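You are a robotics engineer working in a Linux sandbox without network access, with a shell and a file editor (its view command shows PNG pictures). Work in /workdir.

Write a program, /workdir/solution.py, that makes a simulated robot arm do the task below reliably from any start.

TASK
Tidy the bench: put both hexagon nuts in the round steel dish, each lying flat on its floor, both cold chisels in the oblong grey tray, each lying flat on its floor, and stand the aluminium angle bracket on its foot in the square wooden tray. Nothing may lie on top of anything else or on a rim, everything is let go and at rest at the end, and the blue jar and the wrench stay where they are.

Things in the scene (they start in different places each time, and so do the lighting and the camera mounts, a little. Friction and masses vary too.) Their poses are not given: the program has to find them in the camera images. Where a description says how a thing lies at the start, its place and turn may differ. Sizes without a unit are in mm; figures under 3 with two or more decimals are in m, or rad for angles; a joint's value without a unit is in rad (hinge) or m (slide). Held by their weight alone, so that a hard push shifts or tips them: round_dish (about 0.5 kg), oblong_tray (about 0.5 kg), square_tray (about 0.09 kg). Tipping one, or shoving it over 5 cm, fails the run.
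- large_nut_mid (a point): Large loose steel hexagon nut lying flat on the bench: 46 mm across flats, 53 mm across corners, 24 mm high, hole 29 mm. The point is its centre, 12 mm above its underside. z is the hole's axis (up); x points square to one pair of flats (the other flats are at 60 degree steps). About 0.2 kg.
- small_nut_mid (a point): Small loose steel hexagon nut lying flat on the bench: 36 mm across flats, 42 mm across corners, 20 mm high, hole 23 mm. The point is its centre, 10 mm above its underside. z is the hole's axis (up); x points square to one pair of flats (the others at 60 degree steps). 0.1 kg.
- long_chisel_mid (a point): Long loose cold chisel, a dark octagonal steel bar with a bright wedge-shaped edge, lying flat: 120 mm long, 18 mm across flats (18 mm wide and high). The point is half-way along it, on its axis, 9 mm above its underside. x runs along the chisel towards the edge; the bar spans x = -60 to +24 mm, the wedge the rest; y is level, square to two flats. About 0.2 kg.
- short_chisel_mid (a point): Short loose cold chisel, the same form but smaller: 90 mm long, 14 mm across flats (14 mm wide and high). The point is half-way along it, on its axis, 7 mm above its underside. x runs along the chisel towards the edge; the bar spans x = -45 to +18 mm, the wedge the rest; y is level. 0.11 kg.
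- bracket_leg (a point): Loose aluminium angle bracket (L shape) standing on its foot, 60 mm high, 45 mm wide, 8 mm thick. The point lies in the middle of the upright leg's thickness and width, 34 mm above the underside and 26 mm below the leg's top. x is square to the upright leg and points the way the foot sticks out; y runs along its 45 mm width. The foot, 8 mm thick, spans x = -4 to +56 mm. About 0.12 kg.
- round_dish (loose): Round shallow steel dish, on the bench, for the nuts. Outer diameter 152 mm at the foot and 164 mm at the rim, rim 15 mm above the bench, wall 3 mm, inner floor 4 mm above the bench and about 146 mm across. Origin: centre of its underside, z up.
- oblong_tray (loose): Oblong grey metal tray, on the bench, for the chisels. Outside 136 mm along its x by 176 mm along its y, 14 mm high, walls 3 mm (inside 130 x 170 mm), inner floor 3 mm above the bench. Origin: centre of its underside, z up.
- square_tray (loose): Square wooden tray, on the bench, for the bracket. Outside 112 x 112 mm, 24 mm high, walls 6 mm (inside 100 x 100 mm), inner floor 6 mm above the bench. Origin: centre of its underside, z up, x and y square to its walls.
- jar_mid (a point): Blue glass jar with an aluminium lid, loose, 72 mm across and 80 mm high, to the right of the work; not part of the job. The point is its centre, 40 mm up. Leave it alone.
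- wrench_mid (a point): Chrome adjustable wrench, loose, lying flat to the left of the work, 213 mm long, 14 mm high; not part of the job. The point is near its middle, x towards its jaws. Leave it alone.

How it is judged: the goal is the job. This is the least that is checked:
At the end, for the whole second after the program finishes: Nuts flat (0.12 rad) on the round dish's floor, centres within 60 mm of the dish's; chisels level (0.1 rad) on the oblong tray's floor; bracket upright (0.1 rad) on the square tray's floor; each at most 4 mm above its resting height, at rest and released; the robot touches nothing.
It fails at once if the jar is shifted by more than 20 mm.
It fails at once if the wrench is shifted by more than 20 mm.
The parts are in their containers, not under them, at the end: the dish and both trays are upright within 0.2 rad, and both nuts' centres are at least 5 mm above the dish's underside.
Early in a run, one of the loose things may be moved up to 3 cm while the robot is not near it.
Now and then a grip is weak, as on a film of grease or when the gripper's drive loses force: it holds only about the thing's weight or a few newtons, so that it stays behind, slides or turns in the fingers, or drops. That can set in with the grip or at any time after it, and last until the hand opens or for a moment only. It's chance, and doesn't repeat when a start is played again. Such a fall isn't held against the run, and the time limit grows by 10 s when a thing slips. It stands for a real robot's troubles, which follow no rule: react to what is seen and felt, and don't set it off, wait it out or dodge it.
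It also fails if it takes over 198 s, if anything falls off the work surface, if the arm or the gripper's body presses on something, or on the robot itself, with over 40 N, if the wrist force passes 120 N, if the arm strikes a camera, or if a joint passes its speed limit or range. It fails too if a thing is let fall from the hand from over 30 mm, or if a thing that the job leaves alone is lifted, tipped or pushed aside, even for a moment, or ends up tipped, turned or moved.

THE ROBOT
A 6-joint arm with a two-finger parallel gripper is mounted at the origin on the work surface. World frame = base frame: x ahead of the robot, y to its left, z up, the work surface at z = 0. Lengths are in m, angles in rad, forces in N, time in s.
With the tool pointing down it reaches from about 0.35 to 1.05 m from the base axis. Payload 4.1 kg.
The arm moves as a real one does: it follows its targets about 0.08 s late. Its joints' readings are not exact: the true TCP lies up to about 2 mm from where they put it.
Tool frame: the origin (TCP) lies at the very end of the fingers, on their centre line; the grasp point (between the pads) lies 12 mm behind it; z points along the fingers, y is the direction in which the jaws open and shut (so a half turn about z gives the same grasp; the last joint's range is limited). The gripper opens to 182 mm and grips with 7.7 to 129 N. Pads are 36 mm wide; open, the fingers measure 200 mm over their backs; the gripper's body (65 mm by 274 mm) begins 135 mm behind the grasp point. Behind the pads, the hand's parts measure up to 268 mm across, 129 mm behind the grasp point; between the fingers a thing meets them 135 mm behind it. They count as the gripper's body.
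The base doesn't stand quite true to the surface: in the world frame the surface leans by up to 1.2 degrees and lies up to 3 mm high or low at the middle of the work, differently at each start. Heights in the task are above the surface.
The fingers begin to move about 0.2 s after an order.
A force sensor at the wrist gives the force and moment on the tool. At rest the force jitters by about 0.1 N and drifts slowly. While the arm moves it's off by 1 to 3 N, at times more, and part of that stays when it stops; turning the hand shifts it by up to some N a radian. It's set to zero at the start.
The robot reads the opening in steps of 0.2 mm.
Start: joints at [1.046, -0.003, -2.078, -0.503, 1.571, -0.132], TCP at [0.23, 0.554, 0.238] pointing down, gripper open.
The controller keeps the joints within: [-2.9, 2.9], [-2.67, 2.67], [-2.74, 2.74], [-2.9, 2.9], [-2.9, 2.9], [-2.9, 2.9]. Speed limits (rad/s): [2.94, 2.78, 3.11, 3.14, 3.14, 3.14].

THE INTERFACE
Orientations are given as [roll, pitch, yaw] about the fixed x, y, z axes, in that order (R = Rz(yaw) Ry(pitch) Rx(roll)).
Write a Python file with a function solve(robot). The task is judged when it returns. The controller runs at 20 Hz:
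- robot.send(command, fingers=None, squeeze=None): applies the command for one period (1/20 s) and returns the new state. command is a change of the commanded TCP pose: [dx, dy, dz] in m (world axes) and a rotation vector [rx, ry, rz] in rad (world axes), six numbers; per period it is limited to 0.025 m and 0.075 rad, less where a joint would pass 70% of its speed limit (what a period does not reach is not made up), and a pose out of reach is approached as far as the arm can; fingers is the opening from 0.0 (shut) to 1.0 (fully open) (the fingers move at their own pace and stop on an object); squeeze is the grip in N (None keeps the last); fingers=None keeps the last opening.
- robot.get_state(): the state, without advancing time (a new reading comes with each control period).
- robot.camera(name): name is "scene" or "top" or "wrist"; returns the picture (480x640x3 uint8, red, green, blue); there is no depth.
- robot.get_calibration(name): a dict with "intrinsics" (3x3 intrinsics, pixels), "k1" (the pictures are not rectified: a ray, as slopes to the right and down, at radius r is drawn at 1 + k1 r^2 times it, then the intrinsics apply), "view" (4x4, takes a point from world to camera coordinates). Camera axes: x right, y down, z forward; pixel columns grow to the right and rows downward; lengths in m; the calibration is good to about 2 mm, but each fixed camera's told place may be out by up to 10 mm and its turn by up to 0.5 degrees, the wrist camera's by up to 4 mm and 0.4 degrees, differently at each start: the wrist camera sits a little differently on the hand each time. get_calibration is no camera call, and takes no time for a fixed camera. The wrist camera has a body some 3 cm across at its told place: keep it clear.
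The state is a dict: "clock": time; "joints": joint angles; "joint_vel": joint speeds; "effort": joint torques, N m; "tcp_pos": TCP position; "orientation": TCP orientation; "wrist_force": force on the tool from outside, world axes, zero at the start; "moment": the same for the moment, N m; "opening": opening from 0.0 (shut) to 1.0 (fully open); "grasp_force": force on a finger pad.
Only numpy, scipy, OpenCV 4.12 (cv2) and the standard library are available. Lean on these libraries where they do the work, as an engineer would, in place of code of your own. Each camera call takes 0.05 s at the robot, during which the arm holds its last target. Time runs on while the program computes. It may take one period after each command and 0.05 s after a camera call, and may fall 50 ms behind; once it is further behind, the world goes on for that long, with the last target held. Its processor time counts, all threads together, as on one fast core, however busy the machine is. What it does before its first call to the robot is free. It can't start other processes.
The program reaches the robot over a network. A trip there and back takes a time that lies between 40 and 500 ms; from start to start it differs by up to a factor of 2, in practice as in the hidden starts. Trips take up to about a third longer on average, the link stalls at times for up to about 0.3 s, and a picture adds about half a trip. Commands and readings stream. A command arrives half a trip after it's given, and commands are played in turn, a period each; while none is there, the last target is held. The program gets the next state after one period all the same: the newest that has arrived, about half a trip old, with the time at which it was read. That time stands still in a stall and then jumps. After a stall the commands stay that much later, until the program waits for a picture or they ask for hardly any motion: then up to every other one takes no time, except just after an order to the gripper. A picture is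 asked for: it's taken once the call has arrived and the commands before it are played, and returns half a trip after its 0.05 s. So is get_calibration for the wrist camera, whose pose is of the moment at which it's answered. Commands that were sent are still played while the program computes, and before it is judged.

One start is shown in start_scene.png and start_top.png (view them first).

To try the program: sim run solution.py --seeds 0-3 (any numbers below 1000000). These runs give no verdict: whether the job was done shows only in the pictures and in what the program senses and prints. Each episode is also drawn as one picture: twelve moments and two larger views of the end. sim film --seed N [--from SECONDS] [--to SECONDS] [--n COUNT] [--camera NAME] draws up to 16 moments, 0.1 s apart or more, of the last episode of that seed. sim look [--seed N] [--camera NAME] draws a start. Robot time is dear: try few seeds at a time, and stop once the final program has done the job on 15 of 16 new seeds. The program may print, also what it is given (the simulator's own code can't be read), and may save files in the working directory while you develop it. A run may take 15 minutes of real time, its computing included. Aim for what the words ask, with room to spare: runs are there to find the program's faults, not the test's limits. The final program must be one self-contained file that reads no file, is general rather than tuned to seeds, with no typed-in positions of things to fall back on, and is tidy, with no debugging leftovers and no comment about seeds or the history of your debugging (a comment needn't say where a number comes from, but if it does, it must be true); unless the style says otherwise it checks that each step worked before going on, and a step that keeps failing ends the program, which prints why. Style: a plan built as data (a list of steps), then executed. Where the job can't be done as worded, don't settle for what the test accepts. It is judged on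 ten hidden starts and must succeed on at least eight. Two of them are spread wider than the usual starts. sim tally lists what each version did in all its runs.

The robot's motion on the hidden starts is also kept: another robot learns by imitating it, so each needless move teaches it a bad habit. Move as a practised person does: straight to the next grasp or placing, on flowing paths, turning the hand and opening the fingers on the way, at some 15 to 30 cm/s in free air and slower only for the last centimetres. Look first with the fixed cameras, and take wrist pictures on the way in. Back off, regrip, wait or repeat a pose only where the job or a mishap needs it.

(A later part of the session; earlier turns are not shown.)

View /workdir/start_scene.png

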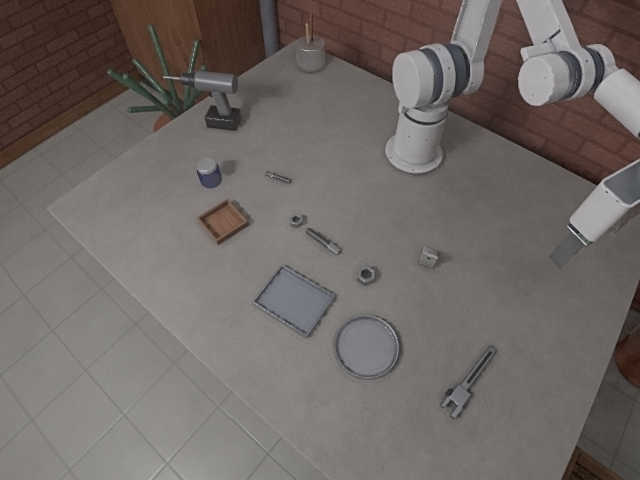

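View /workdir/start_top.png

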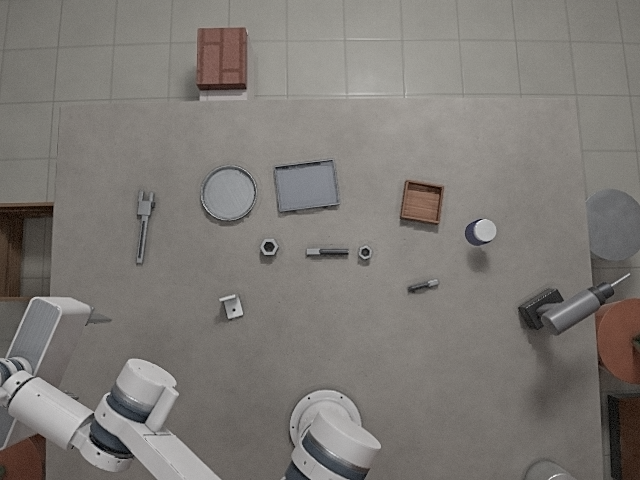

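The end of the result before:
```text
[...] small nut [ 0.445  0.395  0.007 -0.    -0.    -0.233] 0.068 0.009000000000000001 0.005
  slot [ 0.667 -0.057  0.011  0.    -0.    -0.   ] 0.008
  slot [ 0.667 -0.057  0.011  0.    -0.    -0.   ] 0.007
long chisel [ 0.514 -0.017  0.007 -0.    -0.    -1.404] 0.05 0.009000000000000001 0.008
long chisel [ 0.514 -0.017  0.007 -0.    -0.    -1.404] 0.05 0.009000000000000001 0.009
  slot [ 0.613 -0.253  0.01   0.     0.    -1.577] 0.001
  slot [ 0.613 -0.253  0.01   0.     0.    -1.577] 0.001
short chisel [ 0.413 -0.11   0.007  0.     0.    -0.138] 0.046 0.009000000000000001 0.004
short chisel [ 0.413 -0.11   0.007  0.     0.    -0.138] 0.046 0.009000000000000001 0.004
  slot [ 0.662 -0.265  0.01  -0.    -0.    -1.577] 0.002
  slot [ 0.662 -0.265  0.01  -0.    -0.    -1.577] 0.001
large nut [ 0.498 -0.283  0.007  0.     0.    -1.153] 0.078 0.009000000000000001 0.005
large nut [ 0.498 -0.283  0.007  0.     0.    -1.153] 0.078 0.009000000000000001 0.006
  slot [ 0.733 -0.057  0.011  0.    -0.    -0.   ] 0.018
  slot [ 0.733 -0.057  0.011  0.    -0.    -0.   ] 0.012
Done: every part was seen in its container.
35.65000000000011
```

```bash
cd /workdir; cat solution.py hook.py > dev.py; time sim run dev.py --seeds 0-3
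```

```text
seed 0: ran (51.83 s, 2.32 s of it while the program computed)
  peaks (forces smoothed over 0.04 s; joint_speed as a share of its limit): {'wrist_N': 8.6, 'joint_speed': 0.47}
  printed:
    Done: every part was seen in its container.
    key 1277477
      2.2 approach bracket       F   2 op 50.0 gf 0 err [0.8 0.5 1.6] pl [0.5 3.  7.4] obt:0.56/0.5/17 sqt:0.48/1.0/4 smn:0.60/1.0/6 brb:0.54/1.0/6
      4.9 grasp    bracket       F  12 op 8.0 gf 25 err [0.6 0.7 1.1] 
      7.1 carry    bracket       F   9 op 8.0 gf 25 err [-1.8  1.7  0.4] pl [ 0.   1.2 10.7] sqt:0.43/0.7/4 smn:0.63/1.0/16
      9.1 set_down bracket       F   3 op 12.0 gf 0 err [0.5 0.4 1.1] 
     10.9 approach small nut     F   3 op 68.1 gf 0 err [ 0.7 -0.3  0.5] pl [ 0.6  4.  12.6] obt:0.57/0.4/3 sqt:0.64/1.0/11 brb:0.61/1.0/4 wrw:0.45/0.8/14 smn:0.61/1.0/6
     12.9 grasp    small nut     F   3 op 35.7 gf 25 err [0.3 0.2 0.9] 
     15.2 carry    small nut     F   4 op 35.7 gf 25 err [0.5 1.2 1.3] pl [ 0.9  1.  10.9] rod:0.44/0.7/7 obt:0.60/1.0/2 lan:0.55/1.0/2 shc:0.35/0.7/35
     18.8 set_down small nut     F   2 op 37.7 gf 0 err [0.5 0.4 1.2] 
     20.9 approach long chisel   F   3 op 50.0 gf 0 err [1.5 1.  1.7] pl [ 0.9  1.  10.9] rod:0.48/0.6/4 smn:0.60/1.0/3 jaj:0.18/0.9/3 loc:0.54/1.0/2
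     24.0 grasp    long chisel   F   3 op 17.7 gf 25 err [-0.1  0.2  0.8] 
     26.2 carry    long chisel   F   6 op 17.7 gf 25 err [-0.  -0.5  0.8] pl [1.2 0.5 9.7] rod:0.40/0.4/1 obt:0.50/0.8/4 smn:0.39/0.6/3 lan:0.63/1.0/2 shc:0.47/1.0/4
     29.4 set_down long chisel   F   6 op 20.5 gf 0 err [0.8 1.1 1.4] 
     31.5 approach large nut     F   3 op 78.0 gf 0 err [ 1.  -0.3  2.4] pl [ 1.4 -1.9  8.5] rod:0.43/0.4/4 obt:0.61/0.9/5 sqt:0.51/0.6/2 brb:0.47/0.8/2 loc:0.28/1.0/4 lan:0.61/1.0/1 shc:0.51/1.0/3
     33.6 grasp    large nut     F   7 op 45.8 gf 25 err [0.6 0.5 1. ] 
     35.9 carry    large nut     F   6 op 45.8 gf 25 err [-0.9  1.6  0.7] pl [ 1.5 -1.8  8.2] rod:0.39/0.8/4 obt:0.52/0.6/2 smn:0.58/1.0/4 loc:0.52/0.8/3
     38.0 set_down large nut     F   3 op 53.1 gf 0 err [0.4 0.  1.2] 
     39.8 approach short chisel  F   4 op 50.0 gf 0 err [ 0.8 -0.2  1.6] pl [ 1.4 -1.9  8.9] rod:0.45/1.0/2 lan:0.59/1.0/1 smn:0.53/1.0/3 jaj:0.47/0.4/5 shc:0.52/1.0/1
     41.8 grasp    short chisel  F   7 op 13.6 gf 25 err [0.5 0.4 0.9] 
     44.1 carry    short chisel  F   7 op 13.6 gf 25 err [-0.9  0.6  1. ] pl [ 1.4 -1.9  8.9] obt:0.50/0.7/1 sqt:0.45/0.6/8 brb:0.57/0.8/3 loc:0.54/0.7/1
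     46.6 set_down short chisel  F   2 op 20.0 gf 0 err [0.6 1.1 1.2] 
     48.3 withdraw               F   2 op 25.6 gf 0 err [-0.3  0.5  0.4] pl [ 1.4 -1.2  8.8] obt:0.52/0.8/1 sqt:0.55/0.8/8 brb:0.55/1.0/0 loc:0.54/0.7/1 shc:0.42/1.0/5
seed 1: ran (49.18 s, 2.12 s of it while the program computed)
  peaks (forces smoothed over 0.04 s; joint_speed as a share of its limit): {'wrist_N': 11.2, 'joint_speed': 0.38}
  printed:
    Done: every part was seen in its container.
    key 1260841
      2.1 approach bracket       F   3 op 50.0 gf 0 err [-0.  -0.   1.2] pl [-1.7 -4.9 -1.2] rod:0.40/0.4/9 sqt:0.61/1.0/17 wrw:0.51/0.8/7 smn:0.59/1.0/13 brb:0.51/1.0/14 loc:0.34/1.0/33
      4.8 grasp    bracket       F  10 op 8.0 gf 25 err [0.8 0.4 1.1] 
      7.0 carry    bracket       F   6 op 8.0 gf 25 err [ 0.3 -3.3  1. ] pl [-1.8 -5.3 -1.3] sqt:0.55/0.7/5 wrw:0.39/0.5/14
      8.9 set_down bracket       F   3 op 12.0 gf 0 err [0.5 0.6 1.2] 
     10.6 approach small nut     F   2 op 68.1 gf 0 err [-0.   2.4  2.5] pl [-1.7 -9.   0.7] sqt:0.26/0.4/5 wrw:0.41/1.0/6 smn:0.63/1.0/1
     12.8 grasp    small nut     F   3 op 35.7 gf 25 err [0.5 0.4 0.9] 
     14.9 carry    small nut     F   3 op 35.7 gf 25 err [-0.4  1.1  0.8] pl [-1.9 -9.2  1.2] rod:0.42/0.8/6 obt:0.32/0.4/18
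     18.1 set_down small nut     F   2 op 37.5 gf 0 err [0.8 0.3 1.5] 
     19.7 approach long chisel   F   2 op 50.0 gf 0 err [-0.6 -3.2  1.1] pl [-2.4 -9.8  2.5] rod:0.43/1.0/1 obt:0.45/0.3/24 smn:0.56/1.0/0 loc:0.52/1.0/3 shc:0.40/1.0/9
     22.2 grasp    long chisel   F   7 op 17.7 gf 25 err [0.4 0.1 1. ] 
     24.3 carry    long chisel   F   8 op 17.7 gf 25 err [-0.4  1.   0.9] pl [ -0.8 -16.9  -2.6] obt:0.55/0.8/19 lan:0.55/1.0/24
     26.5 set_down long chisel   F   3 op 20.5 gf 0 err [ 1.1 -0.5  1.8] 
     28.2 approach short chisel  F   2 op 50.0 gf 0 err [ 1.3 -2.9  2.9] pl [ -1.3 -14.6  -1.2] lan:0.59/1.0/5 shc:0.47/1.0/8
     30.7 grasp    short chisel  F   8 op 13.6 gf 25 err [0.7 0.5 1.2] 
     32.8 carry    short chisel  F  12 op 13.6 gf 25 err [0.3 4.2 0.3] pl [ -0.8 -17.3  -2.9] obt:0.58/0.7/6 loc:0.52/1.0/9 lan:0.54/1.0/10
     35.3 set_down short chisel  F   2 op 20.9 gf 0 err [ 1.6 -0.6  2.2] 
     37.0 approach large nut     F   3 op 78.0 gf 0 err [0.  0.3 1.6] pl [ -0.6 -21.3  -3.4] obt:0.58/1.0/6 loc:0.41/1.0/6 shc:0.38/1.0/2 lan:0.53/1.0/4
     39.0 grasp    large nut     F   3 op 45.8 gf 25 err [-0.2  0.6  0.8] 
     41.0 carry    large nut     F  15 op 45.8 gf 25 err [ 0.2 -1.6  1.9] pl [ -0.6 -21.3  -3.4] rod:0.43/0.6/2 obt:0.44/0.4/6 smn:0.60/0.6/2 shc:0.50/0.9/1
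     43.6 set_down large nut     F   4 op 49.9 gf 0 err [0.8 0.3 1.4] 
     45.2 withdraw               F   2 op 57.8 gf 0 err [0.4 2.9 0.9] pl [ -0.6 -21.4  -3.4] rod:0.53/0.7/2 obt:0.50/0.6/1 lan:0.55/1.0/1 smn:0.56/1.0/1 brb:0.47/0.6/3 shc:0.42/1.0/2
     47.1 check    bracket       F   0 op 57.8 gf 0 err [0.4 2.9 0.9] pl [ -0.6 -21.4  -3.4] sqt:0.54/1.0/9 brb:0.57/1.0/5
seed 2: ran (50.68 s, 2.04 s of it while the program computed)
  peaks (forces smoothed over 0.04 s; joint_speed as a share of its limit): {'wrist_N': 9.66, 'joint_speed': 0.44}
  printed:
    Done: every part was seen in its container.
    key 1256977
      2.0 approach bracket       F   3 op 50.0 gf 0 err [1.  0.5 1.9] pl [ 0.1 -0.2  0.6] rod:0.37/0.7/11 wrw:0.30/1.0/22 brb:0.48/0.9/8 shc:0.50/1.0/8
      4.5 grasp    bracket       F   4 op 8.0 gf 25 err [0.5 0.4 0.9] 
      6.5 carry    bracket       F   4 op 8.0 gf 25 err [-0.3  1.   0.9] pl [-1.6 -1.   9.6] sqt:0.56/0.8/2 jaj:0.31/0.8/2
     10.2 set_down bracket       F   2 op 14.3 gf 0 err [ 0.4 -0.4  1.5] 
     11.8 approach long chisel   F   3 op 50.0 gf 0 err [1.6 0.3 2.6] pl [-2.9  9.9 14. ] sqt:0.51/1.0/1 brb:0.38/1.0/2 jaj:0.24/1.0/2 smn:0.54/1.0/2 loc:0.52/1.0/2
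     14.2 grasp    long chisel   F   3 op 17.9 gf 25 err [0.3 0.5 0.8] 
     16.5 carry    long chisel   F   4 op 17.7 gf 25 err [-1.5  1.3  0.1] pl [-2.6  9.7 14.5] obt:0.50/0.7/25 lan:0.58/1.0/2 smn:0.40/0.5/2
     19.0 set_down long chisel   F   3 op 23.0 gf 0 err [1.4 0.8 1.6] 
     20.7 approach large nut     F   2 op 78.0 gf 0 err [2.4 0.4 2.9] pl [-2.2  5.4 14.3] obt:0.55/1.0/3 loc:0.34/1.0/1 lan:0.62/1.0/2 smn:0.52/0.5/1
     22.6 grasp    large nut     F   5 op 45.8 gf 25 err [0.4 0.5 0.8] 
     24.6 carry    large nut     F   5 op 45.8 gf 25 err [-1.4  0.5  0.7] pl [-2.1  6.1 15. ] rod:0.37/0.8/2 wrw:0.32/0.5/12
     27.4 set_down large nut     F   2 op 52.2 gf 0 err [0.5 1.5 1.5] 
     29.0 approach short chisel  F   3 op 50.0 gf 0 err [0.9 0.7 1.3] pl [-2.1  6.1 15. ] wrw:0.39/1.0/9 shc:0.60/1.0/2
     31.4 grasp    short chisel  F   3 op 13.4 gf 25 err [0.4 0.4 0.9] 
     33.4 carry    short chisel  F   3 op 13.4 gf 25 err [-1.   0.   0.6] pl [-1.9  1.6 14.2] obt:0.54/0.7/4 loc:0.56/0.7/3 smn:0.56/1.0/2
     36.6 set_down short chisel  F   2 op 20.0 gf 0 err [1.1 0.8 1.7] 
     38.3 approach small nut     F   3 op 68.1 gf 0 err [0.9 1.4 1.8] pl [-2.1 -5.2 12.7] obt:0.59/1.0/4 loc:0.44/1.0/6 shc:0.37/1.0/3 smn:0.55/1.0/5
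     40.4 grasp    small nut     F  10 op 35.7 gf 25 err [0.9 0.6 1.1] 
     42.4 carry    small nut     F  10 op 35.7 gf 25 err [-0.2 -0.6  0.7] pl [-2.1 -5.2 12.7] rod:0.35/0.6/2 lan:0.48/0.3/4
     45.7 set_down small nut     F   2 op 39.8 gf 0 err [0.5 0.6 1.3] 
     47.3 withdraw               F   2 op 47.7 gf 0 err [-0.5  0.2  0.2] pl [-2.3 -6.2 11.4] rod:0.37/0.8/1 obt:0.61/0.5/4 lan:0.59/0.8/2 smn:0.45/1.0/2 loc:0.41/0.5/3 shc:0.58/0.5/4
seed 3: ran (54.12 s, 2.19 s of it while the program computed)
  peaks (forces smoothed over 0.04 s; joint_speed as a share of its limit): {'wrist_N': 49.81, 'joint_speed': 0.43}
  printed:
    grasp failed for the long chisel: the fingers met something
    Done: every part was seen in its container.
    key 1295142
      2.1 approach bracket       F   2 op 50.0 gf 0 err [0.4 0.3 1.1] pl [ 0.2  7.4 -6.3] rod:0.35/0.5/10 sqt:0.65/1.0/6 wrw:0.37/1.0/16 brb:0.50/1.0/6 shc:0.45/0.5/9
      4.5 grasp    bracket       F  10 op 8.0 gf 25 err [0.6 0.9 1.3] 
      6.7 carry    bracket       F  10 op 8.0 gf 25 err [-0.1  0.6  1. ] pl [ 0.4  7.4 -6.3] rod:0.35/0.8/3 sqt:0.55/0.8/1 wrw:0.33/0.4/17
      8.8 set_down bracket       F   2 op 15.2 gf 0 err [ 0.8 -0.1  1.1] 
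     10.6 approach short chisel  F   3 op 50.0 gf 0 err [1.2 0.1 1.6] pl [ 0.7  7.8 -4. ] rod:0.46/0.6/2 sqt:0.55/1.0/2 brb:0.45/1.0/2 wrw:0.33/0.5/41 lan:0.53/0.7/20 loc:0.58/1.0/6 shc:0.53/1.0/3
     12.7 grasp    short chisel  F   8 op 12.7 gf 32 err [0.4 0.6 1. ] 
     15.0 carry    short chisel  F   8 op 12.7 gf 27 err [-0.7  0.7  0.9] pl [ 0.7  7.8 -4. ] obt:0.52/0.7/5 jaj:0.24/1.0/3
     18.8 set_down short chisel  F   2 op 20.0 gf 0 err [ 1.  -0.6  1.8] 
     20.5 approach small nut     F   2 op 68.1 gf 0 err [ 0.9 -1.   2. ] pl [-2.8 -7.5 12.3] obt:0.61/1.0/5 shc:0.46/1.0/3 jaj:0.27/0.6/3 smn:0.61/1.0/1
     22.4 grasp    small nut     F   8 op 35.7 gf 25 err [0.6 0.1 1.1] 
     24.7 carry    small nut     F   8 op 35.7 gf 25 err [-0.7 -0.2  0.6] pl [-2.7 -8.  12. ] rod:0.37/0.6/3 lan:0.55/1.0/19 loc:0.60/1.0/4
     27.4 set_down small nut     F   3 op 41.2 gf 0 err [0.6 0.6 1.2] 
     29.2 approach large nut     F   2 op 78.0 gf 0 err [0.7 0.3 1.1] pl [-2.8 -7.2 12.2] lan:0.59/1.0/2 loc:0.26/0.7/4
     31.2 grasp    large nut     F  10 op 46.0 gf 25 err [0.6 0.3 1.1] 
     33.3 carry    large nut     F  10 op 46.0 gf 25 err [-0.2 -2.   0.6] pl [-2.8 -7.2 12.2] rod:0.38/0.8/2 smn:0.62/1.0/2 loc:0.64/1.0/1
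     35.6 set_down large nut     F  46 op 52.2 gf 0 err [5.3 1.  4.2] 
     37.3 approach long chisel   F   2 op 50.0 gf 0 err [0.8 1.9 1.3] pl [-2.8 -7.2 12.2] smn:0.52/1.0/6 loc:0.50/1.0/20
     39.3 grasp    long chisel   F  40 op 50.0 gf 0 err [-2.6  0.4 -0.8] 
     40.8 find     long chisel   F   3 op 90.0 gf 0 err [-1.6 -2.9 -0.7] pl [-2.8 -7.2 12.2] rod:0.36/0.5/2 smn:0.58/1.0/6 loc:0.41/1.0/6
     42.5 grasp    long chisel   F   9 op 17.3 gf 25 err [0.7 0.3 1.1] 
     45.1 carry    long chisel   F   9 op 17.3 gf 25 err [-0.5  1.7  0.1] pl [-2.8 -7.2 12.2] obt:0.53/0.6/5 shc:0.51/1.0/4 jaj:0.29/0.8/3
     48.1 set_down long chisel   F  50 op 23.9 gf 0 err [ 2.  -1.2 -0.6] 
     50.0 withdraw               F   2 op 29.5 gf 0 err [-1.  -0.6  0.6] pl [-2.2  1.9  8.1] obt:0.56/0.8/1 loc:0.50/1.0/4 shc:0.43/0.9/2 jaj:0.28/1.0/2
     52.0 check    large nut     F   0 op 29.5 gf 0 err [-1.  -0.6  0.6] pl [-2.2  1.9  8.1] rod:0.34/1.0/1 lan:0.48/1.0/8
seed 0 drawn, picture: /workdir/pics/film_39_0.png
seed 1 drawn, picture: /workdir/pics/film_39_1.png
seed 2 drawn, picture: /workdir/pics/film_39_2.png
seed 3 drawn, picture: /workdir/pics/film_39_3.png
4 run

real	0m58.892s
user	0m0.027s
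sys	0m0.008s
```

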